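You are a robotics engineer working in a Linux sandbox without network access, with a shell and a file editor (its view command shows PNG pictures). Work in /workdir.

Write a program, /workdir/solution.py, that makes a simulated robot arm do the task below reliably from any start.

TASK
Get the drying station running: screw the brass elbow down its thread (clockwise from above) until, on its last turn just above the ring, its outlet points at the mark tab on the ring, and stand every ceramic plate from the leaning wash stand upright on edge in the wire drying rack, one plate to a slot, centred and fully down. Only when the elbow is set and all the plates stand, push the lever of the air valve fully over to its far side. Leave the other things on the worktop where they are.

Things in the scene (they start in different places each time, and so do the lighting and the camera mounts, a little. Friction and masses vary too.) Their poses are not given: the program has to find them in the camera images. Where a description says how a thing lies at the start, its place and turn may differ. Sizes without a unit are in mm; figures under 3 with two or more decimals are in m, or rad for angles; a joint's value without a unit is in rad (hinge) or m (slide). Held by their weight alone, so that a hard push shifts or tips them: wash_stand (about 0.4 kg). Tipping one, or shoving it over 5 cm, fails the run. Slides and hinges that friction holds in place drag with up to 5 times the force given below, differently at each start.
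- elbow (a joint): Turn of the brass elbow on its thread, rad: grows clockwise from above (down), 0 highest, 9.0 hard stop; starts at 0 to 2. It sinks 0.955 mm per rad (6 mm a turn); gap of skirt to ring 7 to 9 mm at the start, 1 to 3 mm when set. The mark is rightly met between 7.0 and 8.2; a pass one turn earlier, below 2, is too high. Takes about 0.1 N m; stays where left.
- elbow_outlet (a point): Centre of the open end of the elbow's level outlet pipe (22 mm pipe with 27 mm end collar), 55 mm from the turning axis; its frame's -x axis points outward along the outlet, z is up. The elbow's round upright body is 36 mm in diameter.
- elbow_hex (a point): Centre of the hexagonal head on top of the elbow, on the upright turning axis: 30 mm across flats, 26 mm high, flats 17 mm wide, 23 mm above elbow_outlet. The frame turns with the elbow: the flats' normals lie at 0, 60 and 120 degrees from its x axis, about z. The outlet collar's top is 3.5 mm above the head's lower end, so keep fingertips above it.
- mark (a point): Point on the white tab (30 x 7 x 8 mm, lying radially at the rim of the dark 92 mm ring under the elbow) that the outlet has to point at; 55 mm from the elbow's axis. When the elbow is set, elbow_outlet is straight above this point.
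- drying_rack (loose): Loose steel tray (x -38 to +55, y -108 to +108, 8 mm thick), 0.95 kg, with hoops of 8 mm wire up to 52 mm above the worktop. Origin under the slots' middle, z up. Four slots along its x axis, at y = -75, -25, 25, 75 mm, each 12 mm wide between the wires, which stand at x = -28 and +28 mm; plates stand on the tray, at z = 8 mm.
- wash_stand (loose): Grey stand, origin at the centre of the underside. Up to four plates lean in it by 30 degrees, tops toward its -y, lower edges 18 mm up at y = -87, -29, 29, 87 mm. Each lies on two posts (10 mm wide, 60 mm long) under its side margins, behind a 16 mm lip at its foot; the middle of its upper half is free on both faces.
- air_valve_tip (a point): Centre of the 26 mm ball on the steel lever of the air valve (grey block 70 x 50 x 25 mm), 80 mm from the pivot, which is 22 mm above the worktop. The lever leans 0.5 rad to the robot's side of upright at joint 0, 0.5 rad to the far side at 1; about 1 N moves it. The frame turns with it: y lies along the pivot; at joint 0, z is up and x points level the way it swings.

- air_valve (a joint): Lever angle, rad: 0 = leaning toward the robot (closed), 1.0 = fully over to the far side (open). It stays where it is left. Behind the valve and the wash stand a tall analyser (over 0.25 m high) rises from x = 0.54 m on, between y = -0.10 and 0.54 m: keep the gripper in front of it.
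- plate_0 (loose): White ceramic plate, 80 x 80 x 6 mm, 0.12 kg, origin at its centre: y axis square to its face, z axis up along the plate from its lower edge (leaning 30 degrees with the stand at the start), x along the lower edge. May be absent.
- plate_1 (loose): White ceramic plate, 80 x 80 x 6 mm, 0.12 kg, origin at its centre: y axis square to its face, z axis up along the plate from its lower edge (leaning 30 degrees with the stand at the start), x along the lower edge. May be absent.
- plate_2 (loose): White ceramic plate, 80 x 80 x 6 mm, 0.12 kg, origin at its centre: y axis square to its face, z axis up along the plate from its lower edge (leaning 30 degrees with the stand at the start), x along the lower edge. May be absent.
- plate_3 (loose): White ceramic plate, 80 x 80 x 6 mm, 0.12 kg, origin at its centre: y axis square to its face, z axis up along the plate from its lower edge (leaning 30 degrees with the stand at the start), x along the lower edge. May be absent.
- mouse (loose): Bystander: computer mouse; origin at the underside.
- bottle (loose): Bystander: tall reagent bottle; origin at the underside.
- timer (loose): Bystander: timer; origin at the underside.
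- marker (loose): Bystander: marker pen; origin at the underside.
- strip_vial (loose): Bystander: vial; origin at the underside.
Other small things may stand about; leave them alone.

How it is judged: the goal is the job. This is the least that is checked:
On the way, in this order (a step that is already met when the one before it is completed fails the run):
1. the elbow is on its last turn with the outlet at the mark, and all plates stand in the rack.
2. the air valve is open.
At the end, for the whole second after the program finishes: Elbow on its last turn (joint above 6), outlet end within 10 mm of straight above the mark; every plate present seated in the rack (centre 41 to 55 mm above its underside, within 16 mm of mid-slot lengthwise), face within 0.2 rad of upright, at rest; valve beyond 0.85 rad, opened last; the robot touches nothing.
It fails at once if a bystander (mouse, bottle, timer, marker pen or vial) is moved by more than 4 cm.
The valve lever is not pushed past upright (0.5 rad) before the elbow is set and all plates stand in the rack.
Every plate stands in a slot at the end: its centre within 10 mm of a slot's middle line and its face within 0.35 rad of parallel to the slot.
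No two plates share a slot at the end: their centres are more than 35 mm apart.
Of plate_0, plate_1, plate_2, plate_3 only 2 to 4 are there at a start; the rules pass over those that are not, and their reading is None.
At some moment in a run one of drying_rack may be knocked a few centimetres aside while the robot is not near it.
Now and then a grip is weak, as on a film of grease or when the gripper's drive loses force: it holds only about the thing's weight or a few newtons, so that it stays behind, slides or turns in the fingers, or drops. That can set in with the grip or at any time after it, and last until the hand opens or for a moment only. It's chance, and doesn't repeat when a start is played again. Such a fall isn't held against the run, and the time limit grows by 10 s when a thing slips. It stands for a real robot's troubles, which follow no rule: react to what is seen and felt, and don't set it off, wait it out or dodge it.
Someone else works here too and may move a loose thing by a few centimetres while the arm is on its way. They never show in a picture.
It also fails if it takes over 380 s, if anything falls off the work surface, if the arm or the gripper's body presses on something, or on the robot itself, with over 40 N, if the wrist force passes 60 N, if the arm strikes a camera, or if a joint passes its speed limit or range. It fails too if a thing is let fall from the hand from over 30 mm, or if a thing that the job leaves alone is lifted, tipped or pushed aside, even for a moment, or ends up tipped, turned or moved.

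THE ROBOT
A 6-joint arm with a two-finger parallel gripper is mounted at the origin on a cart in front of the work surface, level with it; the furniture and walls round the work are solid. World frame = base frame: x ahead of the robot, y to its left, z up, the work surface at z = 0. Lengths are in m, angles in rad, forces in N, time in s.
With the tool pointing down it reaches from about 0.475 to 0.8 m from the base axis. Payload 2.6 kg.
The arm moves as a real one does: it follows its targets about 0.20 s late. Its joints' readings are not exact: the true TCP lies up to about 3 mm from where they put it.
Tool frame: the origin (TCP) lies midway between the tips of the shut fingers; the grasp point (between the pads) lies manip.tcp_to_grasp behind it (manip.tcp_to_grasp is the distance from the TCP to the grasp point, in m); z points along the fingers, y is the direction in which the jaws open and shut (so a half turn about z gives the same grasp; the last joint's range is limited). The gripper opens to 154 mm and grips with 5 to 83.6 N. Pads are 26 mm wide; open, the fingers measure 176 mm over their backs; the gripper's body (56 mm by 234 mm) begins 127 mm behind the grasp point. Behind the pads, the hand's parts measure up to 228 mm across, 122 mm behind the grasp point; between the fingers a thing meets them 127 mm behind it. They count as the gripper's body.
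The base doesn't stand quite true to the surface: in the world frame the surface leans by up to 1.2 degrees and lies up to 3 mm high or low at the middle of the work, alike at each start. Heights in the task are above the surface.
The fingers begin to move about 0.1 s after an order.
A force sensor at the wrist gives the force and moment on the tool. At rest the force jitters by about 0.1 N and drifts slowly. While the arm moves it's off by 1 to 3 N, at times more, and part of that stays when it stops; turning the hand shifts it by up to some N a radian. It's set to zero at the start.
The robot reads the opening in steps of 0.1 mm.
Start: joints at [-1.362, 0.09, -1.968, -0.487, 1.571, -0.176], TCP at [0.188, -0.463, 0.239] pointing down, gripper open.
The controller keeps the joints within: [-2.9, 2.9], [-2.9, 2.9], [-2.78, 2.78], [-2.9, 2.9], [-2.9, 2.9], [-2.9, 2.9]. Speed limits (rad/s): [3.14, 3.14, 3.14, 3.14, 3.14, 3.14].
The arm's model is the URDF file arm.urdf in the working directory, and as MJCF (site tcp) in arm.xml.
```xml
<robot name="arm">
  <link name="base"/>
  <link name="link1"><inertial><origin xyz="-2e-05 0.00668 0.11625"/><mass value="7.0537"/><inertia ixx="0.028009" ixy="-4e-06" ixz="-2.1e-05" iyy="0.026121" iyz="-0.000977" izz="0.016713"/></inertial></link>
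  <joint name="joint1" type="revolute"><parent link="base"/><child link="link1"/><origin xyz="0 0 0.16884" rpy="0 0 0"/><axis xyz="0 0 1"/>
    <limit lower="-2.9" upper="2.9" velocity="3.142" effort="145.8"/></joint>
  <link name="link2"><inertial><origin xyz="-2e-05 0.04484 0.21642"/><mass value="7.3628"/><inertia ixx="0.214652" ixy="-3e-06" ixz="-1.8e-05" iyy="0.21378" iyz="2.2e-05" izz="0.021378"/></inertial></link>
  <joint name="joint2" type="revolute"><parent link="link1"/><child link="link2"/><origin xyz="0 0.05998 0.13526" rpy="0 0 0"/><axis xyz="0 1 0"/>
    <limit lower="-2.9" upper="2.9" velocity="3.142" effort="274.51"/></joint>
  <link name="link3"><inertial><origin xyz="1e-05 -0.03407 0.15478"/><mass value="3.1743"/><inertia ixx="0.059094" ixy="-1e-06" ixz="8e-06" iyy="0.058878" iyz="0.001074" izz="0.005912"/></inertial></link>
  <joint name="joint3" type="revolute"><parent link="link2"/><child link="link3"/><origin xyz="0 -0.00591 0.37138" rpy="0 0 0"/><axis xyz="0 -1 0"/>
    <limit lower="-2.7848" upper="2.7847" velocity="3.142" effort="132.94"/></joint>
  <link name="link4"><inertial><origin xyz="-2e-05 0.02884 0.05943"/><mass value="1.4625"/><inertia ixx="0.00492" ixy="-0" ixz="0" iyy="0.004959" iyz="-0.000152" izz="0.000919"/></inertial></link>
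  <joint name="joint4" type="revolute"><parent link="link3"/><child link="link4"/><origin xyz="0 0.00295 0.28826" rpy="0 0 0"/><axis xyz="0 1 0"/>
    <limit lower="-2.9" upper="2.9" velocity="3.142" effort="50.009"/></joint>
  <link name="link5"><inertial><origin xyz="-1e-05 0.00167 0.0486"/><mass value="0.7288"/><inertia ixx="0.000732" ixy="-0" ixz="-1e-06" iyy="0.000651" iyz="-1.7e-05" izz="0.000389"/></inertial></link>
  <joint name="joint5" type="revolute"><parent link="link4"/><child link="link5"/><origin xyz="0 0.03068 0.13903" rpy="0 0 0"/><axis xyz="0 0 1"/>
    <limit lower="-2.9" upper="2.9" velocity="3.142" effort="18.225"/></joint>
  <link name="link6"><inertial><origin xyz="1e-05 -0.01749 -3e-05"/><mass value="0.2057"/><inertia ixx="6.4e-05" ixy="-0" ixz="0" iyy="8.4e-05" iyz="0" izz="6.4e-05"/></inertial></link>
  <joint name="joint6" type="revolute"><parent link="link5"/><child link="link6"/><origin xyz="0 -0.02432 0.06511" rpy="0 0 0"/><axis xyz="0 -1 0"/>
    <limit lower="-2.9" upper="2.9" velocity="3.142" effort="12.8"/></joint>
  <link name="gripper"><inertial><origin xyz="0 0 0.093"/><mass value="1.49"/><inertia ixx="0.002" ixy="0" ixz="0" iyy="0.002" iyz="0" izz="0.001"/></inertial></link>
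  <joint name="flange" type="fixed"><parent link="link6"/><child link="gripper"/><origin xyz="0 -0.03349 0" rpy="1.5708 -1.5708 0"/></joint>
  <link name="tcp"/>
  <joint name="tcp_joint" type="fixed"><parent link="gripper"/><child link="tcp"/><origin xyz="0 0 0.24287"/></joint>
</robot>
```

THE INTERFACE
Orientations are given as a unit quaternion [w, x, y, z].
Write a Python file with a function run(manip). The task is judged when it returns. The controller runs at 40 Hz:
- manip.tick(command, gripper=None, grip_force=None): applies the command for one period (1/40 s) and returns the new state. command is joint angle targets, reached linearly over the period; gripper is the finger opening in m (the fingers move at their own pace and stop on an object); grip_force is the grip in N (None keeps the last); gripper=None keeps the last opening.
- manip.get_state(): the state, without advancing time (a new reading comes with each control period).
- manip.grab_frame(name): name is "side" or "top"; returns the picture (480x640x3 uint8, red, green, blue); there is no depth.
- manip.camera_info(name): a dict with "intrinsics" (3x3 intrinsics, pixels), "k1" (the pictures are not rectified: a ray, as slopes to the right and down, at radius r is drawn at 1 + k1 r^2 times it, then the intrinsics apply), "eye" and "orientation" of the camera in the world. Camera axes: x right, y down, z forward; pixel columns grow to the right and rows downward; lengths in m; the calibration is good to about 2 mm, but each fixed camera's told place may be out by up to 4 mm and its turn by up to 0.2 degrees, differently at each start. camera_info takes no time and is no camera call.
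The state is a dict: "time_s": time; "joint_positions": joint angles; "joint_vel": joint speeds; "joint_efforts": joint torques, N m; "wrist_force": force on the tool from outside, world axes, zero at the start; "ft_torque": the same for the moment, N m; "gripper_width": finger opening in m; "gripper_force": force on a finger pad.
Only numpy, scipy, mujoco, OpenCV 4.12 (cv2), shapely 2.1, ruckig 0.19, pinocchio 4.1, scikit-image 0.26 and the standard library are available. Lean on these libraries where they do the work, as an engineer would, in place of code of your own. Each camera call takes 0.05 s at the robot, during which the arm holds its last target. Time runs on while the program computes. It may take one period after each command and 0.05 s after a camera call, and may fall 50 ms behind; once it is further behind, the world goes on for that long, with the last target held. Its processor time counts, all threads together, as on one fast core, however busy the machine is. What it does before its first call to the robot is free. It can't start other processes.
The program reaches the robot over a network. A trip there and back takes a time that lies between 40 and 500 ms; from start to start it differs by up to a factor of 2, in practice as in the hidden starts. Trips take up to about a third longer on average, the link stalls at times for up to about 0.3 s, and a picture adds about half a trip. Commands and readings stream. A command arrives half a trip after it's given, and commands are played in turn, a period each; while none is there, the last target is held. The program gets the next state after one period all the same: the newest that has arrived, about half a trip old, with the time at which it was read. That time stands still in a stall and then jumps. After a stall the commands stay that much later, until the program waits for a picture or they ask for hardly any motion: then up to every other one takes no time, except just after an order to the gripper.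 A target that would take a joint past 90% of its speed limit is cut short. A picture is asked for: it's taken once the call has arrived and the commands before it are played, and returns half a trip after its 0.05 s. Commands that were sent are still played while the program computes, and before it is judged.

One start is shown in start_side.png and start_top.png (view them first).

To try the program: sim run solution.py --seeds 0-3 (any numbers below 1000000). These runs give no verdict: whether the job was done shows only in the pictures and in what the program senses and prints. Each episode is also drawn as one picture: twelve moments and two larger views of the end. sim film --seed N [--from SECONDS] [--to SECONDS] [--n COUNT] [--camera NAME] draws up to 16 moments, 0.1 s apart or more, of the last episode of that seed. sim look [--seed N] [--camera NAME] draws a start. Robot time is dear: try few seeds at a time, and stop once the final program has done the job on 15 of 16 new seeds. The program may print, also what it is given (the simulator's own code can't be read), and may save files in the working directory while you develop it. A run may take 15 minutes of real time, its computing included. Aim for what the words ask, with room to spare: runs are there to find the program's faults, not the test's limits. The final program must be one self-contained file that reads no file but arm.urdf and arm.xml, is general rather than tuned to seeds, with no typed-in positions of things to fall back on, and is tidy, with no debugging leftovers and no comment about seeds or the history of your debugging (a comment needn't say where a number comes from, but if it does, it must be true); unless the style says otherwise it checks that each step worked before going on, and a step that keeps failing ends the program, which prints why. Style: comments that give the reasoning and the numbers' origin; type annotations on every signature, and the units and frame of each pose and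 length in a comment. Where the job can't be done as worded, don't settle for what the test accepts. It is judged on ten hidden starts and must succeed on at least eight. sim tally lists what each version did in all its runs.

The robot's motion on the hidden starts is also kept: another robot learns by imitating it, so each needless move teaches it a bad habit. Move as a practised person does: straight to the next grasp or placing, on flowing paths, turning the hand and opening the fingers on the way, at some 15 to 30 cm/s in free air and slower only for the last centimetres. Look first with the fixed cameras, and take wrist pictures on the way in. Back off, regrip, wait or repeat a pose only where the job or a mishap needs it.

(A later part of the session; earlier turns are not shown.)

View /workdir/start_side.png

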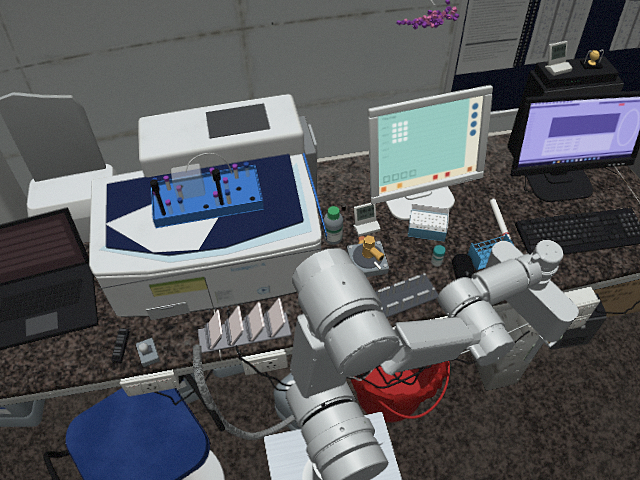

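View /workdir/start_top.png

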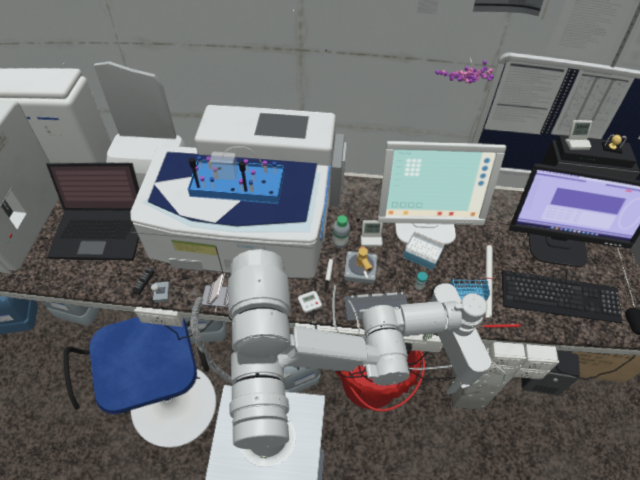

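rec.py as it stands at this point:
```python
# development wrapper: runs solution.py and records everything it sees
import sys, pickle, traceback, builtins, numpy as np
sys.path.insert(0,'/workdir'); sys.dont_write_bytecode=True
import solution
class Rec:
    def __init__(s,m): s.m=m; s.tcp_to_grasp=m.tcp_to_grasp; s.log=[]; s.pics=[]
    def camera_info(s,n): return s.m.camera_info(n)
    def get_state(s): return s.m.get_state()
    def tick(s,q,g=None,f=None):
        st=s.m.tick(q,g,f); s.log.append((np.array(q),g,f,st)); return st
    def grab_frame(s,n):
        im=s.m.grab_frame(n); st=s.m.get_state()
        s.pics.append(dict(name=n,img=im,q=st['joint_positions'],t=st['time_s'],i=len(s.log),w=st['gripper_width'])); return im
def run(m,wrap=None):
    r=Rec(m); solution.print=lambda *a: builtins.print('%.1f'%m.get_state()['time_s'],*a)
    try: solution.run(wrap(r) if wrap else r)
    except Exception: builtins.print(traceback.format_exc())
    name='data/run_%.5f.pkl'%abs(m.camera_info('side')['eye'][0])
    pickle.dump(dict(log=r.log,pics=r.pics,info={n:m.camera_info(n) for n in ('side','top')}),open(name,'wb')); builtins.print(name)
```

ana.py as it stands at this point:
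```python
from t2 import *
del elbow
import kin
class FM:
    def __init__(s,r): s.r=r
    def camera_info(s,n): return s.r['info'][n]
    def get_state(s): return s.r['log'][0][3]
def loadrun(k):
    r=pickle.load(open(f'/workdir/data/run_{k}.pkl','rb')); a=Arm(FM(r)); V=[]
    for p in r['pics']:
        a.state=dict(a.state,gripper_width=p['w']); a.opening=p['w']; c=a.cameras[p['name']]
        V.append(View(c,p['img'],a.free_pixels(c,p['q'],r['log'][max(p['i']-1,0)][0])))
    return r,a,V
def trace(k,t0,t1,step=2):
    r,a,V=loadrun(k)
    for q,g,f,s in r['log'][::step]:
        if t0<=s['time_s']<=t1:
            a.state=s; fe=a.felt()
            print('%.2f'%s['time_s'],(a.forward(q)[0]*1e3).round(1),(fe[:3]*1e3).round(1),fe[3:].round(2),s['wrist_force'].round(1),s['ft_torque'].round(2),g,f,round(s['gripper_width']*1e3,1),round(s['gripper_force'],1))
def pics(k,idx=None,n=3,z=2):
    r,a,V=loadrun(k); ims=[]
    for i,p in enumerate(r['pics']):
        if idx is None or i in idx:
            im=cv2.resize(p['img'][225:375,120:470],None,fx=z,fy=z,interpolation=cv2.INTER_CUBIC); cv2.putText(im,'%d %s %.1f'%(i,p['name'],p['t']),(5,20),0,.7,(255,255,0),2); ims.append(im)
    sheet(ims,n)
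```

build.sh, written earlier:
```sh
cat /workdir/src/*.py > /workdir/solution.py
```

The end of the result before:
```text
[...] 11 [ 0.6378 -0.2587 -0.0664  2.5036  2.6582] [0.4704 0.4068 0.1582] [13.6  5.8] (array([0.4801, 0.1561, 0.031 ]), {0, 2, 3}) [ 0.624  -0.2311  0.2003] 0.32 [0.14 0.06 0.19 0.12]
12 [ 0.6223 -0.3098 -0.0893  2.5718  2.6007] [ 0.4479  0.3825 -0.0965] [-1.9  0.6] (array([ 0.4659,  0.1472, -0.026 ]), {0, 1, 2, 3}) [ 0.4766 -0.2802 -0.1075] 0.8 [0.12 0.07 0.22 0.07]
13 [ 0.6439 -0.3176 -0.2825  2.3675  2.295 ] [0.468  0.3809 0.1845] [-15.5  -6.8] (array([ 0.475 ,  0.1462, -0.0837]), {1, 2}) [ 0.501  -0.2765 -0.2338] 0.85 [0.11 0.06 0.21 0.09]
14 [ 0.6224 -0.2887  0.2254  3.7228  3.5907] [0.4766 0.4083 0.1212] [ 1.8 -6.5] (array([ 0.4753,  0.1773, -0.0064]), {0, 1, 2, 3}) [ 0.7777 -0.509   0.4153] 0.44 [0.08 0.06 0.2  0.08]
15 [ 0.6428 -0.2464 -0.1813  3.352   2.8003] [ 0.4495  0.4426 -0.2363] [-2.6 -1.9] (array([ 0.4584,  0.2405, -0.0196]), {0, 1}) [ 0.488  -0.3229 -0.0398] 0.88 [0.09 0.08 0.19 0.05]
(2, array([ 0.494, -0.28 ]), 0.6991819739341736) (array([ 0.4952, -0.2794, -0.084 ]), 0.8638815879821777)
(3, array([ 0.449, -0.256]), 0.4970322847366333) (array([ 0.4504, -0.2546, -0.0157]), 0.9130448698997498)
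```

```bash
cd /workdir; sed -i 's/Leg(behind_ball(1, -0.008), 0.012)/Leg(behind_ball(1, -0.008), 0.008)/' src/h_job.py; sh build.sh; time sim run rec.py --seeds 0,1,5,6,10,13 | cut -c1-260 | grep -v drawn
```

```text
seed 0: ran (66.31 s, 0.94 s of it while the program computed)
  peaks (forces smoothed over 0.04 s; joint_speed as a share of its limit): {'wrist_N': 13.09, 'joint_speed': 0.72}; upsets: ['drying_rack knocked at 51.6 s']
  printed:
    14.0 Elbow turned; the cameras were out by [-1.  -0.1] mm.
    17.0   follow side 0.51 0.89 [-0.   0.1  0.7]
    19.0   gripped 0.0058379999999999994 [-0.3 -1.  -0.2]
    19.4 rack [ 0.48388182 -0.29756425 -0.13072929] 0.9347360730171204
    19.4 elbow off by 0.013195343203588283
    21.6   follow top 0.76 0.93 [-0.4 -0.1  1.2]
    23.7   down True [ 0.7 -0.8  3.8] 0.005977
    24.5   follow side 0.80 0.89 [0.1 0.1 1.8]
    27.2   follow side 0.41 0.88 [-0.4  0.7  4.6]
    29.4   gripped 0.0058379999999999994 [ 0.9 -0.8 -0.1]
    29.7   follow top 1.00 0.93 [-0.2 -0.6 -4.5]
    29.7   plate 3 [ 1.1 -0.7  8.9] 0.93
    32.4   follow top 0.54 0.92 [-0.2  0.3  3.1]
    34.3   down True [ 1.7 -1.3  7.8] 0.005977
    35.1   follow side 0.87 0.87 [-0.7  2.3 11.1]
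    38.0   follow side 0.34 0.87 [-0.3  0.4 -1.2]
    40.0   gripped 0.0058379999999999994 [ 0.2  0.1 -1. ]
    40.4   follow top 1.00 0.92 [-0.1 -0.5  4.1]
    40.4   plate 3 [ 1.8 -1.   2.7] 0.92
    40.4   plate 2 [ 0.5 -0.7  6.9] 0.93
    43.4   follow top 0.35 0.90 [-0.3  0.7  1.3]
    45.5   down True [ 1.1 -1.   3.4] 0.005977
    46.2   follow side 0.95 0.88 [-2.4  4.5  7.1]
    46.2   MOVED 0.96 0.92 [-2.9  5.5  3.1]
    49.5   follow side 0.22 0.95 [-0.1  0.   0.9]
    51.5   gripped 0.0058379999999999994 [ 0.3 -0.3  1.5]
    51.8   follow top 1.00 0.85 [ 5.3 -6.4 -0.1]
    51.9   MOVED 1.00 0.85 [ 5.3 -6.4 -0.1]
    51.9   plate 3 [ 0.8 -1.3 -6. ] 0.84
    51.9   plate 2 [ 1.9 -0.9 -0.5] 0.85
    51.9   plate 1 [-0.  -1.1 -1.1] 0.85
    55.3   follow top 0.35 0.78 [ 3.9 -3.1 -4.4]
    55.3   MOVED 0.39 0.91 [  1.7 -14.9  -1.3]
    57.5   down True [ 3.2 -3.5 12.5] 0.006254999999999999
    58.2   follow side 0.99 0.90 [-0.6  5.2  5.9]
    58.2   MOVED 0.99 0.90 [-0.6  5.2  5.9]
    62.3   follow top 1.00 0.75 [ 0.3  1.  -1.1]
    62.3   MOVED 1.00 0.76 [0.1 1.6 0.6]
    62.3   plate 3 [ 10.2  -1.1 -25.6] 0.75
    62.3   plate 2 [ 10.8   2.7 -51.2] 0.77
    62.3   plate 1 [  1.6   0.6 -59.9] 0.81
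    62.4   plate 0 [ 2.6 -2.8 18. ] 0.84
    63.5 valve [-0.0546922  -0.00346235  0.00088675] [-7.88645323  0.41396802  7.68312919]
    64.9 0.061855670103092786 (array([0.45146302, 0.37026526, 0.16733912, 1.        ]), 0.8958247900009155)
    data/run_0.40180.pkl
seed 1: ran (52.23 s, 0.57 s of it while the program computed)
  peaks (forces smoothed over 0.04 s; joint_speed as a share of its limit): {'wrist_N': 15.33, 'joint_speed': 0.73}; upsets: ['drying_rack knocked at 46.0 s']
  printed:
    13.3 Elbow turned; the cameras were out by [-1.  -0.8] mm.
    16.6   follow side 0.75 0.90 [-0.  -0.  -1.2]
    18.4   gripped 0.0058379999999999994 [-0.5  0.7 -1.1]
    18.7 rack [ 0.45177046 -0.25964281 -0.01550975] 0.9118556380271912
    18.7 elbow off by 0.012587884246885395
    21.0   follow top 0.74 0.92 [-0.2  0.3 -0.3]
    22.8   down True [ 0.5 -0.6  5.7] 0.005977
    23.3   follow side 1.00 0.92 [-0.4  2.9  2.2]
    25.8   follow side 0.67 0.90 [-0.1  0.2 -1.1]
    27.8   gripped 0.0058379999999999994 [-0.3  0.5 -0.6]
    28.0   follow top 1.00 0.92 [-0.  -1.3 -1.2]
    28.0   plate 3 [ 4.7 -0.3  4.6] 0.92
    30.7   follow top 0.51 0.91 [ 0.1  1.3 -3.4]
    32.6   down True [ 0.8 -0.8  3. ] 0.005977
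    33.1   follow side 1.00 0.91 [-0.3  2.3  6.4]
    36.3   follow side 0.38 0.87 [-0.3  0.  -4.9]
    38.1   gripped 0.0058379999999999994 [-0.6  0.9  0.5]
    38.4   follow top 1.00 0.92 [ 0.  -0.1 -1.1]
    38.4   plate 3 [4.7 0.  6.1] 0.92
    38.4   plate 2 [ 2.3 -1.6  0.1] 0.93
    42.0   follow top 0.33 0.89 [ 0.2  1.6 -5.2]
    43.9   down True [ 1.2 -1.   2.6] 0.005977
    44.4   follow side 1.00 0.89 [-0.   2.5  6.5]
    48.4   follow top 1.00 0.66 [ -7.2  -1.7 -14.3]
    48.4   MOVED 1.00 0.77 [-12.8 -14.9  -3.4]
    48.4   plate 3 [ 2.3 -2.9 22.8] 0.81
    48.4   plate 2 [ 1.4 -1.4 -7.8] 0.81
    48.4   plate 1 [ 3.2 -0.2 -7.3] 0.81
    49.5 valve [-0.05571636  0.00330658  0.00106251] [-5.28743454  0.56927486  4.38590467]
    50.8 0.28607594936708863 (array([ 0.45593985,  0.44484992, -0.00169965,  1.00028202]), 0.9620267748832703)
    data/run_0.38403.pkl
seed 5: ran (36.01 s, 0.6 s of it while the program computed)
  peaks (forces smoothed over 0.04 s; joint_speed as a share of its limit): {'wrist_N': 12.78, 'joint_speed': 0.75}; upsets: ['drying_rack knocked at 24.4 s']
  printed:
    15.8 Elbow turned; the cameras were out by [-0.9 -1. ] mm.
    19.1   follow side 0.61 0.91 [-0.1  0.  -1. ]
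    21.1   gripped 0.0058379999999999994 [-0.4  0.7 -1.5]
    21.5 rack [ 0.48347013 -0.29759048  0.13726596] 0.9022461771965027
    21.5 elbow off by 0.005474831389360002
    23.9   follow top 0.76 0.91 [-0.1  0.  -1.1]
    25.8   down True [-0.1 -0.3  3.6] 0.005977
    26.5   follow side 0.98 0.93 [-0.6  2.9  6.4]
    29.3   follow side 0.54 0.91 [-0.1  0.1 -1.3]
    31.2   gripped 0.0058379999999999994 [-0.3  1.2 -0.3]
    31.6   follow top 1.00 0.64 [ 4.5 -1.5 10.7]
    31.6   MOVED 1.00 0.77 [30.7 -8.6 35.3]
    31.6   plate 3 [ -3.3   1.7 -15.7] 0.8
    34.5 Stopped: dropped.
    data/run_0.37114.pkl
seed 6: ran (56.38 s, 0.74 s of it while the program computed)
  peaks (forces smoothed over 0.04 s; joint_speed as a share of its limit): {'wrist_N': 29.22, 'joint_speed': 0.76}; upsets: ['drying_rack knocked at 16.1 s']
  printed:
    15.2 Elbow turned; the cameras were out by [-8.2 -1.5] mm.
    18.3   follow side 0.36 0.91 [0.1 0.  1.4]
    20.4   gripped 0.0058379999999999994 [-0.7  0.3 -1.3]
    20.8 rack [ 0.47858595 -0.22371449  0.09387223] 0.9169594645500183
    20.8 elbow off by 0.017572197771932085
    23.0   follow top 0.74 0.89 [ 0.  -0.2 -0.1]
    25.0   down True [1.8 0.3 3. ] 0.005977
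    25.6   follow side 0.54 0.93 [-0.7  4.5 -4.9]
    25.6   MOVED 0.56 0.93 [-0.7  4.5 -4.9]
    27.9   follow side 0.30 0.89 [0.1 0.6 3. ]
    29.9   gripped 0.0058379999999999994 [-0.1  0.3 -1.3]
    30.2   follow top 0.95 0.91 [ 0.   0.1 -6.3]
    30.2   plate 3 [ 6.7 -0.1 -2.6] 0.92
    32.5   follow top 0.52 0.87 [-0.2 -0.6  3.7]
    34.5   down True [ 0.7 -0.7  3. ] 0.005977
    35.1   follow side 0.64 0.93 [-0.1  3.6 -1.7]
    35.2   MOVED 0.65 0.93 [-0.3  3.8 -3.7]
    37.8   follow side 0.25 0.87 [-0.1  0.3 -0.6]
    39.8   gripped 0.0058379999999999994 [ 0.2  0.4 -0.3]
    40.1   follow top 1.00 0.91 [-0.  -0.8  1.2]
    40.2   plate 3 [7.2 0.9 4. ] 0.91
    40.2   plate 2 [ 8.4 -1.4 -6.4] 0.91
    42.8   follow top 0.35 0.83 [-0.3 -0.   2.8]
    45.0   down True [ 0.7 -1.1  2.8] 0.005977
    45.6   follow side 0.72 0.93 [ 0.1  2.4 -0.9]
    49.6   follow top 1.00 0.89 [ 0.1 -0.4  4.2]
    49.6   plate 3 [ 7.8  0.7 -0.7] 0.89
    49.7   plate 2 [  7.9  -1.5 -11.3] 0.9
    49.7   plate 1 [ 5.7 -0.9  4.4] 0.89
    53.5 valve [ 5.6932092e-03 -2.0846280e-04 -7.5109599e-05] [-1.3220006  -0.44067058 -1.4271652 ]
    54.9 0.13709677419354838 (array([0.46454445, 0.41921732, 0.15815293, 1.        ]), 0.8961698412895203)
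    data/run_0.39809.pkl
seed 10: ran (59.22 s, 0.5 s of it while the program computed)
  peaks (forces smoothed over 0.04 s; joint_speed as a share of its limit): {'wrist_N': 27.35, 'joint_speed': 0.73}
  printed:
    25.6 Elbow turned; the cameras were out by [-1.3 -2.2] mm.
    29.1   follow side 0.61 0.87 [-0.2 -0.  -2.8]
    31.0   gripped 0.0058379999999999994 [ 0.6 -0.8  0.5]
    31.3 rack [ 0.50029496 -0.40860388 -0.27202523] 0.9613669514656067
    31.3 elbow off by 0.017200108468935937
    34.0   follow top 0.84 0.96 [-0.  -0.1 -0.2]
    36.3   down False [ 0.8 -0.6  1.2] 0.005977
    36.8   follow side 1.00 0.76 [-0.8  6.4  8.3]
    36.8   MOVED 1.00 0.86 [-0.8  7.3  2. ]
    40.2   follow side 0.30 0.88 [-0.4  0.1 -4.3]
    42.0   gripped 0.0058379999999999994 [ 0.2 -1.2  0.6]
    42.3   follow top 1.00 0.97 [-0.1 -0.3  0.3]
    42.3   plate 3 [ 0.8 -0.4 -2.1] 0.97
    45.7   follow top 0.61 0.96 [ 0.3  0.1 -6.1]
    48.0   down False [ 0.4 -0.6  0.9] 0.005977
    48.7   follow side 1.00 0.81 [-0.   5.8  8.7]
    48.7   MOVED 1.00 0.82 [0.  5.8 8.4]
    53.0   follow top 1.00 0.97 [-0.  -0.2  0.9]
    53.0   plate 3 [-0.  -0.4 -4.5] 0.97
    53.1   plate 2 [ 0.5  0.3 10.5] 0.97
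    56.5 valve [ 0.00207842 -0.00048033 -0.00081323] [-12.40454181  -5.00212715   3.4849794 ]
    57.9 0.144853875476493 (array([0.46332097, 0.38203608, 0.09461836, 1.        ]), 0.9239622354507446)
    data/run_0.38704.pkl
seed 13: ran (9.47 s, 0.22 s of it while the program computed)
  peaks (forces smoothed over 0.04 s; joint_speed as a share of its limit): {'wrist_N': 43.69, 'joint_speed': 0.56}; upsets: ['drying_rack was moved 32 mm at 1.9 s']
  printed:
    6.2 The elbow's head slipped in the fingers; looking where it stopped.
    8.1 Stopped: the elbow's outlet is not to be seen.
    data/run_0.37415.pkl
6 run

real	1m41.114s
user	0m0.024s
sys	0m0.010s
```

```bash
cd /workdir; python -c "
from ana import *
trace('0.37415',4,6.6,3)
trace('0.37114',31.2,33.6,2)
ims=[]
for k,idx in (('0.37114',(-3,-2,-1)),('0.37415',(-1,)),('0.40180',(-5,-4,-2,-1)),('0.38403',(-2,-1))):
  r,a,V=loadrun(k)
  for i in idx: ims.append(cv2.resize(V[i].image[235:355,190:470],None,fx=3,fy=3,interpolation=cv2.INTER_CUBIC))
sheet(ims,2)"
```

View /tmp/a.png

```text
4.05 [ 636.  -320.9  100. ] [ 636.2 -321.1  100.5] [ 1.84 -0.    0.  ] [ 2.  -0.2 -0.2] [0.03 0.   0.07] 0.0 8.0 60.0 0.0
4.12 [ 636.  -320.9  100. ] [ 636.1 -321.   100.4] [ 1.84 -0.    0.  ] [ 2.1 -0.1  0. ] [0.03 0.01 0.06] 0.0 8.0 51.6 0.0
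4.19 [ 636.  -320.9  100. ] [ 635.3 -321.8  100.3] [1.84 0.   0.  ] [-4.3  0.4  5.8] [-0.    2.18 -0.  ] 0.0 8.0 37.0 4.0
4.28 [ 636.  -320.9  100. ] [ 633.3 -323.8  100. ] [1.84 0.01 0.  ] [-15.4   2.1  15.5] [ 0.98  5.05 -0.  ] 0.0 8.0 30.2 9.7
4.35 [ 636.  -320.9  100. ] [ 633.5 -323.    99.8] [1.84 0.01 0.  ] [-12.6  -0.2  10.2] [-0.25  4.44  0.07] 0.0 8.0 30.9 8.1
4.42 [ 636.  -320.9  100. ] [ 633.1 -323.6   99.8] [1.84 0.01 0.  ] [-14.2   0.3  11.8] [0.4  4.61 0.04] 0.0 8.0 30.2 7.7
4.49 [ 636.  -320.9  100. ] [ 633.3 -323.3   99.8] [1.84 0.01 0.  ] [-13.7  -0.   10.2] [-0.1   4.63  0.06] 0.0 30.0 30.3 8.2
4.58 [ 634.  -322.1  100. ] [ 633.1 -323.6   99.8] [1.84 0.01 0.  ] [-14.    0.8  11.1] [0.34 4.57 0.04] 0.0 30.0 30.3 7.7
4.65 [ 633.3 -322.6  100. ] [ 633.1 -323.5   99.8] [1.84 0.01 0.  ] [-15.   -0.1  10.6] [-0.04  4.94  0.02] 0.0 30.0 29.9 30.1
4.72 [ 633.1 -322.8  100. ] [ 633.1 -323.6   99.8] [1.84 0.01 0.  ] [-14.9   0.9  11.4] [0.37 4.8  0.02] 0.0 30.0 29.9 30.0
4.80 [ 633.  -322.8  100. ] [ 633.  -323.4   99.8] [1.84 0.01 0.  ] [-13.7  -0.1  13.7] [-0.05  4.54  0.  ] 0.0 30.0 29.9 30.1
4.88 [ 633.  -322.8   99.9] [ 632.9 -323.5   99.7] [1.84 0.01 0.  ] [-13.4   0.5  16.2] [ 0.13  4.41 -0.  ] 0.0 30.0 29.9 30.1
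4.94 [ 632.9 -322.8   99.9] [ 633.  -323.4   99.8] [1.84 0.01 0.  ] [-13.5   0.   17.2] [ 0.01  4.58 -0.02] 0.0 30.0 29.9 30.1
5.02 [ 632.8 -322.8   99.8] [ 632.9 -323.5   99.7] [1.84 0.01 0.01] [-13.8   0.   18.5] [0.1  4.59 0.11] 0.0 30.0 29.9 30.1
5.10 [ 632.7 -322.8   99.7] [ 632.9 -323.5   99.7] [1.82 0.01 0.01] [-14.1  -0.5  19.6] [-0.02  4.81  0.19] 0.0 30.0 29.9 30.1
5.17 [ 632.6 -322.8   99.6] [ 632.7 -323.7   99.7] [1.78 0.01 0.01] [-13.9   0.9  21.4] [0.17 5.02 0.19] 0.0 30.0 29.9 30.1
5.25 [ 632.3 -322.7   99.5] [ 632.6 -323.7   99.6] [1.73 0.01 0.01] [-16.5   1.3  21.8] [0.13 5.43 0.19] 0.0 30.0 30.0 30.2
5.32 [ 631.8 -322.5   99.3] [ 632.3 -323.8   99.5] [1.67 0.01 0.01] [-17.2   0.9  24.2] [0.34 5.85 0.19] 0.0 30.0 30.0 30.2
5.38 [ 631.2 -322.2   99.2] [ 632.  -323.9   99.5] [1.59 0.01 0.01] [-18.7   0.6  26.1] [0.57 6.33 0.19] 0.0 30.0 30.0 30.3
5.45 [ 630.7 -321.9   99.1] [ 631.7 -323.9   99.3] [1.5  0.01 0.01] [-22.    3.8  28.1] [0.86 7.   0.19] 0.0 30.0 30.0 30.4
5.55 [ 630.4 -321.7   99. ] [ 631.1 -323.8   99.2] [1.34 0.01 0.01] [-24.9   3.9  34.3] [1.48 8.21 0.19] 0.0 30.0 30.0 30.5
5.62 [ 630.6 -322.1   99. ] [ 630.6 -323.6   99. ] [1.21 0.01 0.01] [-26.3   5.2  34. ] [1.59 8.33 0.16] 0.0 30.0 30.0 30.6
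5.70 [ 630.7 -322.6   99. ] [ 630.1 -323.2   98.9] [1.08 0.   0.01] [-25.5   4.3  33.1] [1.63 8.32 0.17] 0.0 30.0 30.0 30.5
5.78 [ 630.9 -323.1   99.1] [ 629.8 -322.8   98.8] [0.96 0.   0.01] [-24.5   4.3  31.8] [1.63 8.11 0.12] 0.0 30.0 30.0 30.5
5.82 [ 631.  -323.5   99.1] [ 629.7 -322.7   98.7] [0.91 0.   0.01] [-25.8   4.8  33.5] [1.71 8.   0.1 ] 0.0 30.0 30.0 30.5
5.92 [ 631.1 -323.8   99.2] [ 629.7 -322.6   98.7] [0.91 0.   0.01] [-24.8   5.   33.1] [ 1.88  7.83 -0.17] 0.06 30.0 30.0 30.5
6.00 [ 631.1 -323.8   99.2] [ 629.8 -322.8   98.8] [0.98 0.   0.01] [-22.2   4.8  32.5] [ 1.7   7.21 -0.11] 0.06 30.0 30.0 30.4
6.08 [ 631.1 -323.8   99.2] [ 629.9 -323.    98.9] [1.08 0.   0.01] [-19.3   4.   29.4] [ 1.43  6.27 -0.12] 0.06 30.0 30.0 30.3
6.15 [ 631.1 -323.8   99.2] [ 630.1 -323.2   99.1] [1.19 0.   0.01] [-14.7   3.   26.7] [ 1.1   5.19 -0.09] 0.06 30.0 30.0 30.2
6.22 [ 631.1 -323.8   99.2] [ 630.2 -320.2   95.5] [1.26 0.01 0.01] [ 3.9 -1.4  0. ] [-0.04 -0.17  0.07] 0.06 30.0 40.0 0.0
6.29 [ 631.1 -323.8   99.8] [ 630.7 -319.2   95.4] [1.3  0.01 0.01] [ 3.4 -0.3 -1.5] [ 0.01 -0.12  0.08] 0.06 30.0 53.5 0.0
6.38 [ 631.1 -323.7  103.1] [ 631.1 -321.6   97.4] [1.32 0.   0.01] [ 2.5 -2.5  2.4] [-0.15 -0.06  0.06] 0.06 30.0 58.9 0.0
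6.45 [ 631.2 -323.5  111.2] [ 630.6 -319.8   95.6] [1.33 0.01 0.01] [ 2.   0.1 -1.9] [0.11 0.05 0.07] 0.06 30.0 59.8 0.0
6.51 [ 631.3 -323.2  124.9] [ 631.8 -320.5   97.5] [1.34 0.01 0.01] [ 2.4 -0.1 -0.1] [ 0.1  -0.03  0.07] 0.06 30.0 59.9 0.0
6.60 [ 631.4 -322.7  142.7] [ 631.6 -322.3   98.3] [1.34 0.01 0.01] [ 1.5 -1.4 -0.1] [-0.06  0.01  0.05] 0.06 30.0 60.0 0.0
31.22 [472.  159.2  63.9] [472.2 159.   64. ] [ 0.04  0.52 -0.  ] [-0.7 -2.7 -0.3] [-0.99  0.03  0.12] 0.0 25.0 5.8 25.0
31.67 [472.  159.2  63.9] [472.2 159.   63.9] [ 0.04  0.52 -0.  ] [-1.2 -3.2  0. ] [-1.    0.02  0.11] 0.0 25.0 6.0 9.7
31.72 [472.  159.1  64. ] [472.2 159.   63.9] [ 0.04  0.52 -0.  ] [-0.8 -2.8  0.4] [-0.99  0.01  0.11] 0.0 25.0 6.0 9.7
31.77 [472.1 158.9  64.3] [472.2 159.   63.9] [ 0.04  0.52 -0.  ] [-0.9 -3.2  0.2] [-0.99  0.01  0.1 ] 0.0 25.0 6.0 9.7
31.82 [472.1 158.5  65.2] [472.2 159.   63.9] [ 0.04  0.52 -0.  ] [-0.7 -2.9  0.2] [-0.99  0.02  0.12] 0.0 25.0 6.0 9.7
31.87 [472.1 157.5  66.8] [472.2 159.   63.9] [ 0.04  0.52 -0.  ] [-0.9 -3.1 -0.1] [-1.12  0.01  0.11] 0.0 25.0 6.0 9.7
31.91 [472.1 156.1  69.2] [472.2 159.   63.9] [ 0.04  0.52 -0.  ] [-0.6 -3.2  0.2] [-1.1   0.01  0.12] 0.0 25.0 6.0 9.7
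31.94 [472.2 154.1  72.8] [472.2 159.   63.9] [ 0.04  0.52 -0.  ] [-0.7 -3.5 -0. ] [-1.12 -0.01  0.11] 0.0 25.0 6.0 9.7
32.02 [472.3 151.4  77.5] [472.2 159.   63.9] [ 0.04  0.52 -0.  ] [-0.6 -3.4  0.1] [-1.12 -0.02  0.11] 0.0 25.0 6.0 9.7
32.07 [472.4 147.9  83.4] [472.2 159.   63.9] [ 0.04  0.52 -0.  ] [-0.8 -3.2 -0.1] [-1.14 -0.01  0.09] 0.0 25.0 6.0 9.7
32.09 [472.6 143.9  90.4] [472.2 159.   63.9] [ 0.04  0.52 -0.  ] [-0.9 -3.4 -0.1] [-1.14  0.01  0.11] 0.0 25.0 6.0 9.7
32.14 [472.8 139.4  98.3] [472.2 159.   63.9] [ 0.04  0.52 -0.  ] [-0.4 -3.4  0.2] [-1.12 -0.06  0.09] 0.0 25.0 6.0 9.7
32.22 [472.9 134.4 106.9] [470.1 159.2  64. ] [0.03 0.52 0.01] [ 0.6 -2.4 -1.6] [-1.15 -0.11  0.03] 0.0 25.0 6.0 9.7
32.27 [473.1 129.1 115.8] [467.5 159.5  64.9] [0.03 0.52 0.01] [ 0.1 -2.5 -3.7] [-1.6  -0.09  0.02] 0.0 25.0 6.0 9.7
32.33 [473.4 123.5 124.7] [465.7 158.5  68.1] [0.03 0.53 0.02] [-0.4 -2.6 -2.9] [-1.6   0.01  0.11] 0.0 25.0 6.0 9.7
32.38 [473.7 117.1 132.8] [465.7 156.8  72.4] [0.03 0.53 0.02] [ 0.2 -2.5 -3.1] [-1.48 -0.01  0.09] 0.0 25.0 6.0 9.6
32.42 [474.2 109.5 139.8] [466.2 155.   76.6] [0.04 0.53 0.01] [-0.7 -2.9 -2.1] [-1.36 -0.04  0.07] 0.0 25.0 6.0 9.6
32.47 [474.8 100.5 145.2] [466.4 152.4  82.2] [0.04 0.53 0.01] [-0.3 -1.2 -1.4] [-1.14 -0.04  0.08] 0.0 25.0 5.8 9.6
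32.51 [475.7  90.  149.1] [466.6 149.9  87.5] [0.04 0.53 0.01] [-0.4 -1.5 -1.4] [-0.97 -0.05  0.11] 0.0 25.0 4.9 0.4
32.55 [475.5  89.1 145.9] [467.1 146.9  93.7] [0.04 0.53 0.01] [-1.1 -1.1 -0.5] [-0.85 -0.04  0.09] 0.0 25.0 2.1 0.0
32.59 [474.   98.9 136.8] [467.7 143.4 100.4] [0.04 0.53 0.01] [ 0.2 -1.8 -0.2] [-0.89 -0.02  0.09] 0.0 25.0 0.8 0.0
32.62 [472.6 108.8 127.6] [468.2 140.3 105.9] [0.04 0.53 0.01] [-0.2 -1.7 -0.3] [-0.85 -0.03  0.08] 0.0 25.0 0.4 0.0
32.70 [471.2 118.6 118.5] [469.2 131.9 118.1] [0.04 0.53 0.01] [-1.3 -2.  -0.4] [-0.86 -0.03  0.09] 0.0 25.0 0.4 0.0
32.74 [469.7 128.5 109.4] [469.9 126.5 124.5] [0.04 0.53 0.01] [-0.5 -1.4 -1.6] [-0.8  -0.02  0.09] 0.0 25.0 0.4 0.0
32.79 [468.3 138.4 100.3] [470.7 119.2 131.4] [0.04 0.52 0.01] [ 1.  -1.7 -0.7] [-0.81 -0.03  0.1 ] 0.0 25.0 0.4 0.0
32.84 [466.8 148.2  91.1] [472.2 110.8 137.1] [0.04 0.51 0.  ] [-0.1 -2.7 -1. ] [-0.98  0.04  0.12] 0.0 25.0 0.4 0.0
32.90 [466.8 148.2  91.1] [475.1 105.  141.3] [ 0.05  0.51 -0.  ] [ 0.8 -5.6  3.2] [-0.95 -0.13  0.02] 0.0 25.0 0.4 0.0
32.97 [466.8 148.2  91.1] [473.5 105.8 138.6] [ 0.05  0.51 -0.  ] [-3.2 -0.9 -0.4] [-0.77  0.27  0.23] 0.0 25.0 0.4 0.0
33.02 [466.8 148.2  91.1] [475.4 106.4 134.9] [ 0.05  0.5  -0.01] [ 0.7 -4.5  2.1] [-0.96 -0.13  0.03] 0.0 25.0 0.4 0.0
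33.08 [466.8 148.2  91.1] [475.  112.1 126.9] [ 0.04  0.51 -0.  ] [-0.4 -4.3  0.4] [-0.92 -0.08  0.05] 0.0 25.0 0.4 0.0
33.12 [466.8 148.2  91.1] [473.1 119.1 119.5] [0.04 0.51 0.  ] [-0.7 -2.4 -0.8] [-0.84  0.01  0.1 ] 0.0 25.0 0.4 0.0
33.16 [466.8 148.2  91.1] [471.4 126.  111.9] [0.04 0.52 0.01] [ 0.5 -1.  -1.3] [-0.84 -0.08  0.04] 0.0 25.0 0.4 0.0
33.21 [466.8 148.2  91.1] [468.5 133.5 103.6] [0.04 0.52 0.01] [-1.2 -1.  -2.1] [-0.85 -0.02  0.1 ] 0.0 25.0 0.4 0.0
33.27 [466.8 148.2  91.1] [466.3 139.8  96.8] [0.03 0.53 0.02] [-0.7 -0.6 -1.6] [-0.87  0.02  0.13] 0.0 25.0 0.4 0.0
33.33 [466.8 148.2  91.1] [466.5 142.5  94.8] [0.03 0.53 0.02] [-0.7 -1.5 -1.1] [-0.88 -0.04  0.1 ] 0.0 25.0 0.4 0.0
33.37 [466.8 148.2  91.1] [467.  143.9  94. ] [0.03 0.53 0.02] [-1.1 -2.4 -0.4] [-0.87 -0.03  0.11] 0.0 25.0 0.4 0.0
33.42 [466.8 148.2  91.1] [467.5 145.2  93.4] [0.04 0.53 0.01] [-1.2 -2.7 -0.3] [-0.88 -0.04  0.08] 0.0 25.0 0.4 0.0
33.47 [466.8 148.2  91.1] [467.6 145.9  93.1] [0.04 0.53 0.01] [-1.1 -2.1 -0.3] [-0.89 -0.04  0.09] 0.0 25.0 0.4 0.0
33.52 [466.8 148.2  91.1] [467.6 146.5  92.7] [0.04 0.53 0.01] [-0.8 -2.2 -0.5] [-0.89 -0.05  0.09] 0.0 25.0 0.4 0.0
33.58 [466.8 148.2  91.1] [467.4 147.   92.3] [0.04 0.53 0.01] [-0.9 -2.3 -0.3] [-0.88 -0.03  0.11] 0.0 25.0 0.4 0.0
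```

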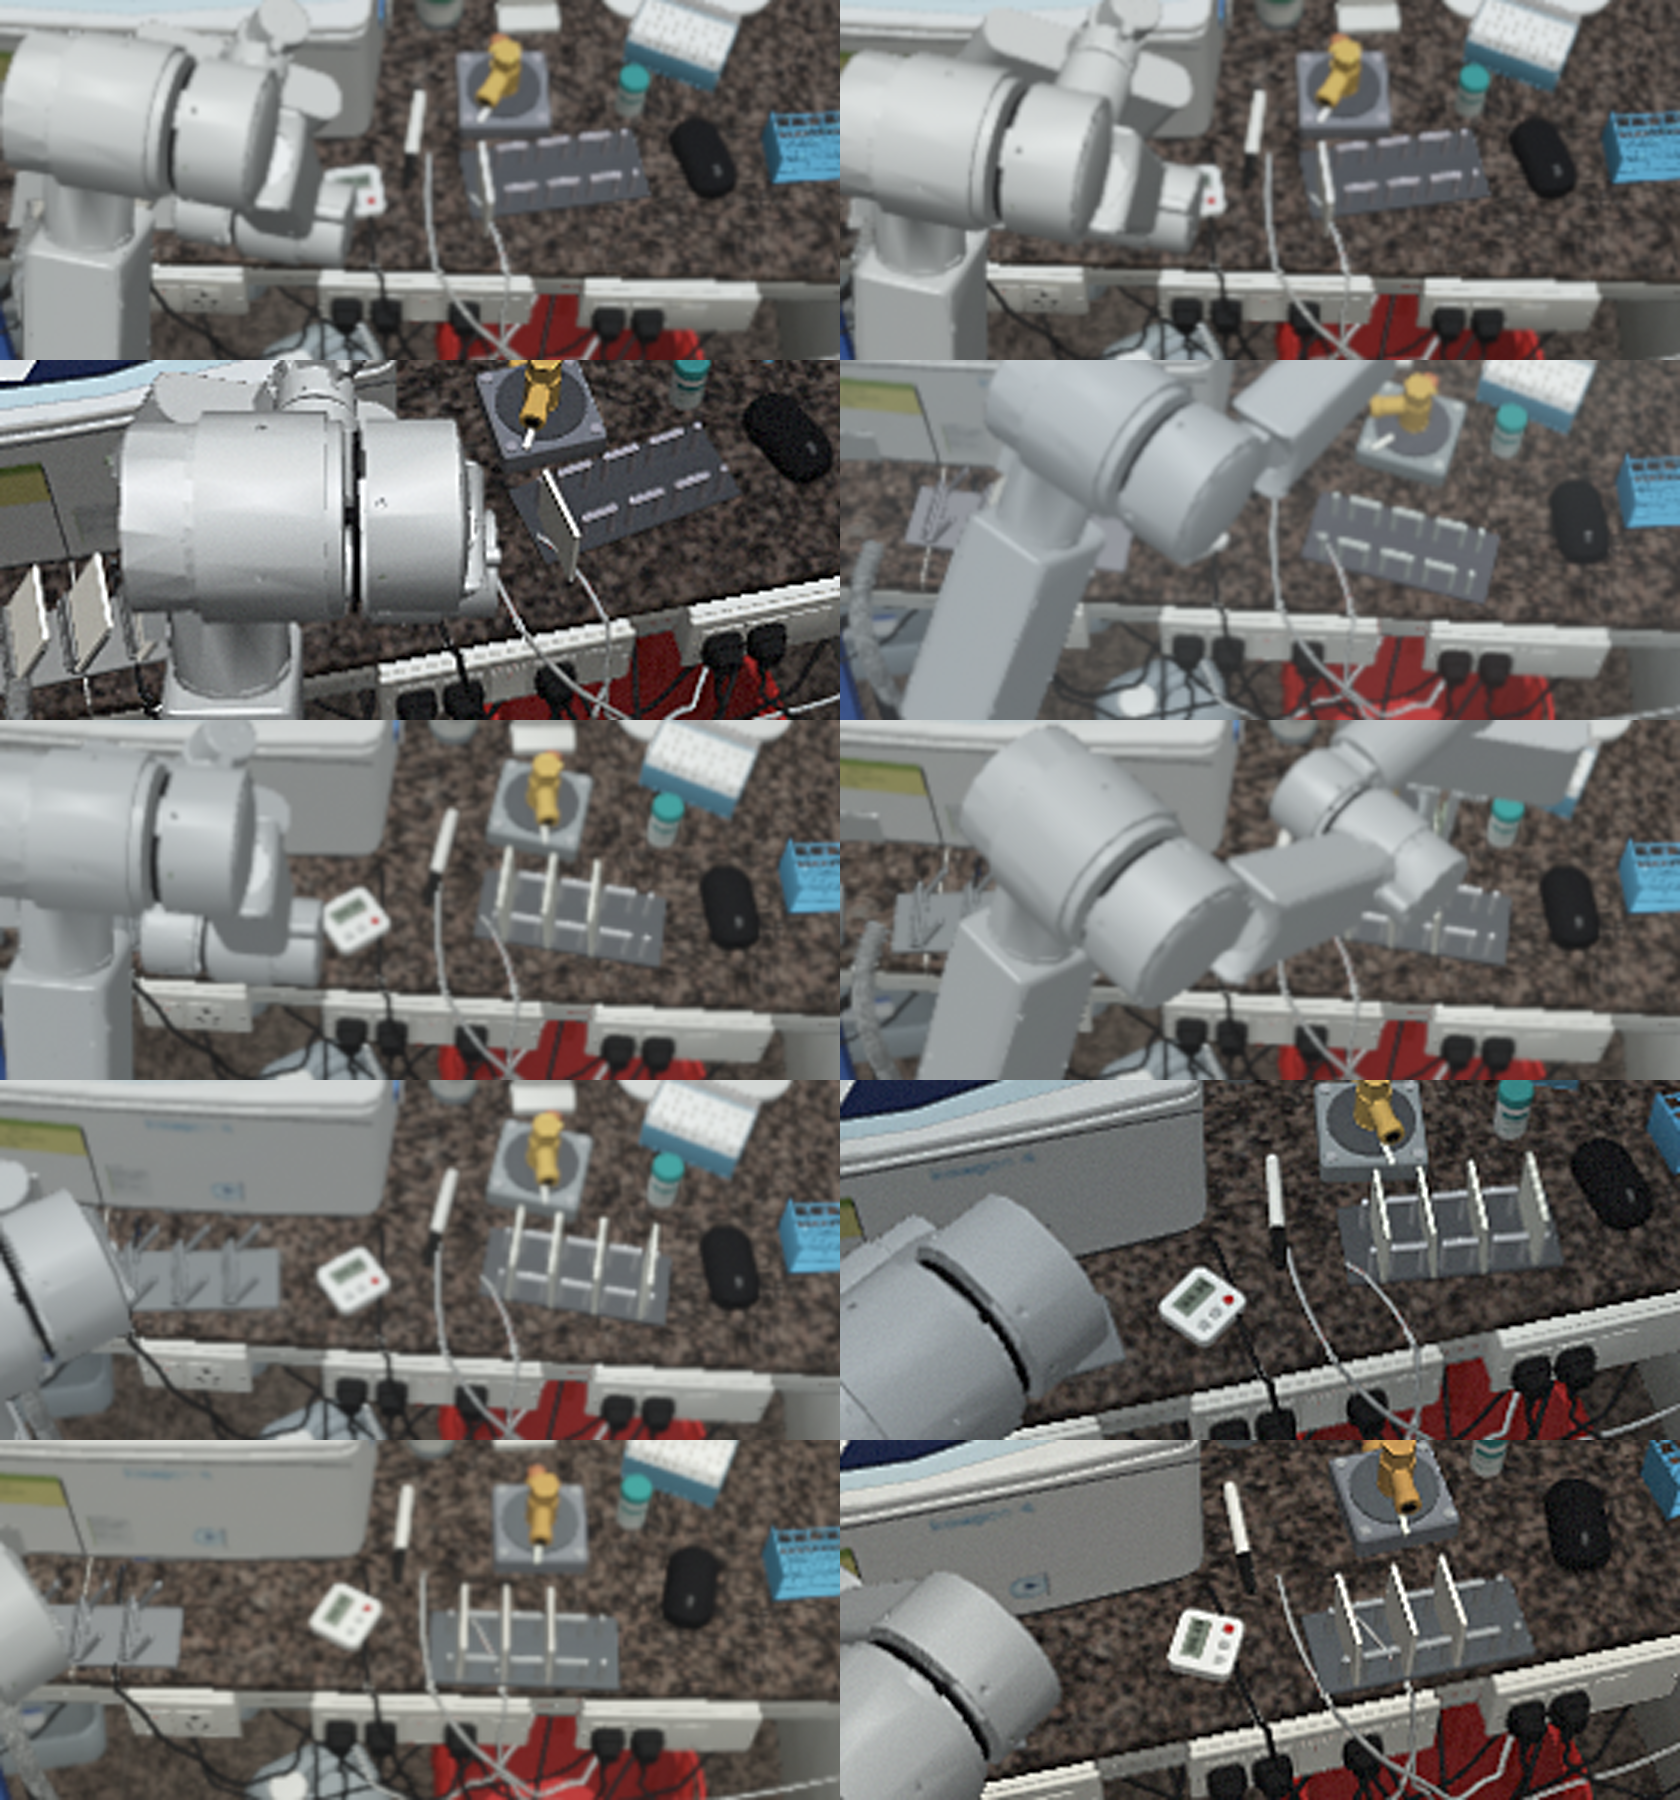

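```bash
cd /workdir; python -c "
from ana import *
np.set_printoptions(precision=1)
r,a,V=loadrun('0.37415')
L=r['log']
for i in range(0,len(L),4):
  q,g,f,s=L[i]
  if 3.9<s['time_s']<6.9:
    qd=L[i-14][0]; a.forward(s['joint_positions']); mujoco.mj_forward(a.model,a.data)
    print('%.2f'%s['time_s'],((qd-s['joint_positions'])*1e3)[:5],(s['joint_efforts']-a.data.qfrc_bias),s['wrist_force'])
for k in ('0.37956','0.39809','0.40180','0.38704'):
  r,a,V=loadrun(k); print(k,[ (round(s['time_s']),int(s['wrist_force'][2]),int(np.linalg.norm(s['wrist_force'][:2]))) for q,g,f,s in r['log'][120:560:12]])
"
```

```text
3.97 [ 0.   0.7 -0.9 -1.   0.1] [11.2 18.  -8.5 -3.3  1.2 -0.8] [ 2.2 -0.1 -0. ]
4.08 [-0.   0.4 -0.5 -0.3  0. ] [11.2 18.2 -8.6 -3.2  1.2 -0.8] [ 2.  -0.3 -0.3]
4.17 [-0.   0.3 -0.3 -0.1  0.1] [11.1 18.2 -8.5 -3.3  1.2 -0.8] [2.4 1.7 1. ]
4.28 [ 2.8  1.1  0.7 -2.5  6.2] [11.1 18.8 -7.4 -3.3  1.4 -0.8] [-15.4   2.1  15.5]
4.38 [ 1.3  1.1  1.1 -2.3  8. ] [11.1 18.8 -7.4 -3.3  1.4 -0.8] [-13.5   0.1  10.9]
4.47 [ 1.7  1.2  1.3 -2.5  7.9] [11.1 18.8 -7.4 -3.3  1.3 -0.8] [-14.3  -0.1  10.9]
4.58 [ 2.3  1.2  1.3 -2.6  7.1] [11.1 18.8 -7.4 -3.4  1.3 -0.9] [-14.    0.8  11.1]
4.67 [ 1.5  1.2  1.2 -2.5  8.9] [11.1 18.8 -7.4 -3.3  1.7 -0.8] [-14.9   0.7  11.7]
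4.78 [ 1.8  1.5  2.  -2.   8.2] [ 6.9 12.3 -8.1 -4.3  1.6 -0.8] [-14.1   0.3  12.1]
4.88 [ 0.7  0.6  0.9 -1.3  7.9] [ 3.6  6.7 -9.6 -4.   1.6 -0.8] [-13.4   0.5  16.2]
4.97 [-2.2 -1.3 -2.2 -1.8  8.6] [  2.3   4.3 -10.1  -3.8   1.6   0.9] [-13.5   0.1  18. ]
5.07 [-2.5 -1.6 -2.5 -1.2  8.5] [  1.9   3.  -10.5  -3.6   1.6   1.2] [-14.4  -0.1  18.9]
5.17 [-2.5 -1.6 -2.3 -1.   8.8] [  1.7   2.4 -10.7  -3.7   1.6   1.4] [-13.9   0.9  21.4]
5.27 [-2.8 -1.5 -2.3 -1.2  9.7] [  1.4   2.2 -10.7  -3.8   1.6   1.5] [-16.3   1.5  22.5]
5.36 [-2.5 -1.4 -2.2 -1.8 10.3] [  1.2   1.9 -10.8  -4.1   1.9   1.6] [-18.2   0.1  25.5]
5.45 [-2.9 -1.1 -2.1 -2.6 11.6] [  0.8   0.6 -10.9  -4.5   2.1   1.6] [-22.    3.8  28.1]
5.58 [-3.1 -0.7 -1.5 -3.1 12.6] [  0.5  -0.2 -11.5  -4.9   2.3   1.7] [-24.7   4.7  35. ]
5.67 [-3.  -0.3 -1.2 -3.5 12.4] [  0.4   0.6 -10.9  -5.1   2.2   1.6] [-26.1   3.6  33. ]
5.78 [-3.3 -0.8 -2.1 -4.  12.1] [  0.4   1.1 -10.2  -4.9   2.2   0.6] [-24.5   4.3  31.8]
5.87 [-3.4 -1.8 -4.8 -5.9 11.6] [ 1.4  2.3 -8.3 -3.9  1.8  0.3] [-25.1   4.9  33.6]
5.97 [-3.  -0.5 -0.8 -1.1 10.1] [ 3.2  7.9 -1.4 -1.5  1.6 -1.6] [-23.2   5.   33.4]
6.08 [-2.3  1.   3.9  4.1  7.7] [ 5.3 12.9  4.3  0.1  1.2 -1.5] [-19.3   4.   29.4]
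6.17 [-1.5  1.6  6.6  6.6  3.6] [ 6.7 15.7  5.2  0.6  0.6 -0.7] [-8.7  0.1 12.9]
6.27 [-3.  -1.5 10.5  4.  -5.3] [ 6.9 13.1  7.2  0.8  0.1 -0.8] [ 1.8  3.5 -3.8]
6.38 [-1.  -0.1  6.9  6.9 -3.9] [ 6.4 15.1  6.4  1.8 -0.4 -0.8] [ 2.5 -2.5  2.4]
6.47 [-2.8 -1.   7.5  5.5 -4.7] [ 4.9 12.8 11.7  3.5 -1.2 -0.8] [ 2.2  0.4 -1.8]
6.58 [-1.3 -0.4  2.3  3.7 -2.4] [ 3.1  2.8  7.3  3.8 -1.  -0.8] [ 1.9 -1.9  0.7]
6.67 [-2.4 -2.8  0.7 -2.9 -2.3] [  2.  -27.1  10.5   3.5  -1.2  -0.8] [ 2.4 -0.4 -1.3]
6.78 [ -1.2  -2.6  -1.  -12.2  -1.3] [  0.9 -32.8  14.3   3.   -1.1  -0.8] [ 2.  -1.7 -3.8]
6.78 [ -0.9 -25.5  16.1  27.7   0. ] [  1.  -32.1  14.1   3.1  -1.   -0.8] [ 2.6 -1.8 -3.1]
0.37956 [(4, 0, 1), (4, 0, 1), (5, 0, 1), (5, 9, 17), (5, 5, 17), (5, 15, 17), (6, 19, 16), (6, 24, 21), (6, 25, 21), (7, 23, 21), (7, 25, 19), (7, 20, 18), (7, 17, 15), (8, 11, 12), (8, 9, 9), (8, 0, 0), (9, 0, 0), (9, 0, 1), (9, 0, 0), (10, 0, 1), (10, 0, 0), (10, 0, 0), (11, 0, 1), (11, 0, 0), (11, 0, 1), (11, 9, 10), (12, 8, 10), (12, 7, 9), (12, 6, 8), (13, 2, 5), (13, -2, 4), (13, -6, 2), (14, -7, 3), (14, -11, 2), (14, -9, 1), (14, -9, 1), (15, -9, 3)]
0.39809 [(4, 0, 3), (4, 0, 2), (4, 0, 3), (5, 16, 18), (5, 14, 17), (5, 14, 17), (6, 17, 17), (6, 7, 12), (6, 5, 9), (7, 3, 9), (7, -5, 10), (7, -10, 15), (7, -16, 20), (8, -17, 20), (8, -20, 21), (8, -20, 20), (9, -20, 20), (9, -19, 20), (9, 1, 1), (10, 0, 0), (10, 0, 0), (10, 0, 0), (10, 0, 2), (11, 0, 3), (11, 0, 3), (11, 0, 3), (12, 0, 2), (12, 3, 5), (12, 2, 4), (13, 2, 4), (13, 0, 3), (13, -8, 6), (13, -12, 8), (14, -14, 9), (14, -19, 14), (14, -20, 16), (15, -20, 16)]
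0.40180 [(4, 0, 4), (4, 0, 5), (5, 0, 5), (5, 4, 8), (5, 4, 8), (5, 5, 7), (6, 5, 7), (6, 2, 5), (6, 0, 7), (7, 2, 6), (7, 4, 6), (7, 5, 5), (8, 5, 4), (8, 4, 4), (8, 0, 1), (8, 0, 0), (9, 0, 0), (9, 0, 1), (9, 0, 3), (10, 0, 3), (10, -1, 4), (10, 0, 4), (11, 0, 4), (11, 0, 5), (11, 0, 5), (11, 1, 5), (12, 0, 6), (12, -8, 7), (12, -5, 4), (13, -4, 2), (13, -7, 3), (13, -6, 3), (14, -7, 3), (14, -5, 2), (14, 1, 0), (14, 0, 0), (15, -2, 0)]
0.38704 [(4, 0, 0), (4, 0, 0), (4, 9, 8), (5, 8, 9), (5, 9, 7), (5, 8, 6), (6, 0, 1), (6, -12, 9), (6, -7, 9), (6, -6, 9), (7, -1, 1), (7, 0, 1), (7, 0, 0), (8, 0, 0), (8, 0, 0), (8, 0, 0), (9, -1, 1), (9, 0, 0), (9, -3, 1), (9, -15, 9), (10, -20, 14), (10, -22, 15), (10, -23, 15), (11, 0, 0), (11, 0, 1), (11, 0, 1), (12, 0, 1), (12, 0, 0), (12, 0, 0), (12, 9, 7), (13, 11, 8), (13, 10, 8), (13, 5, 5), (14, 6, 5), (14, 5, 4), (14, 6, 4), (15, 0, 0)]
```

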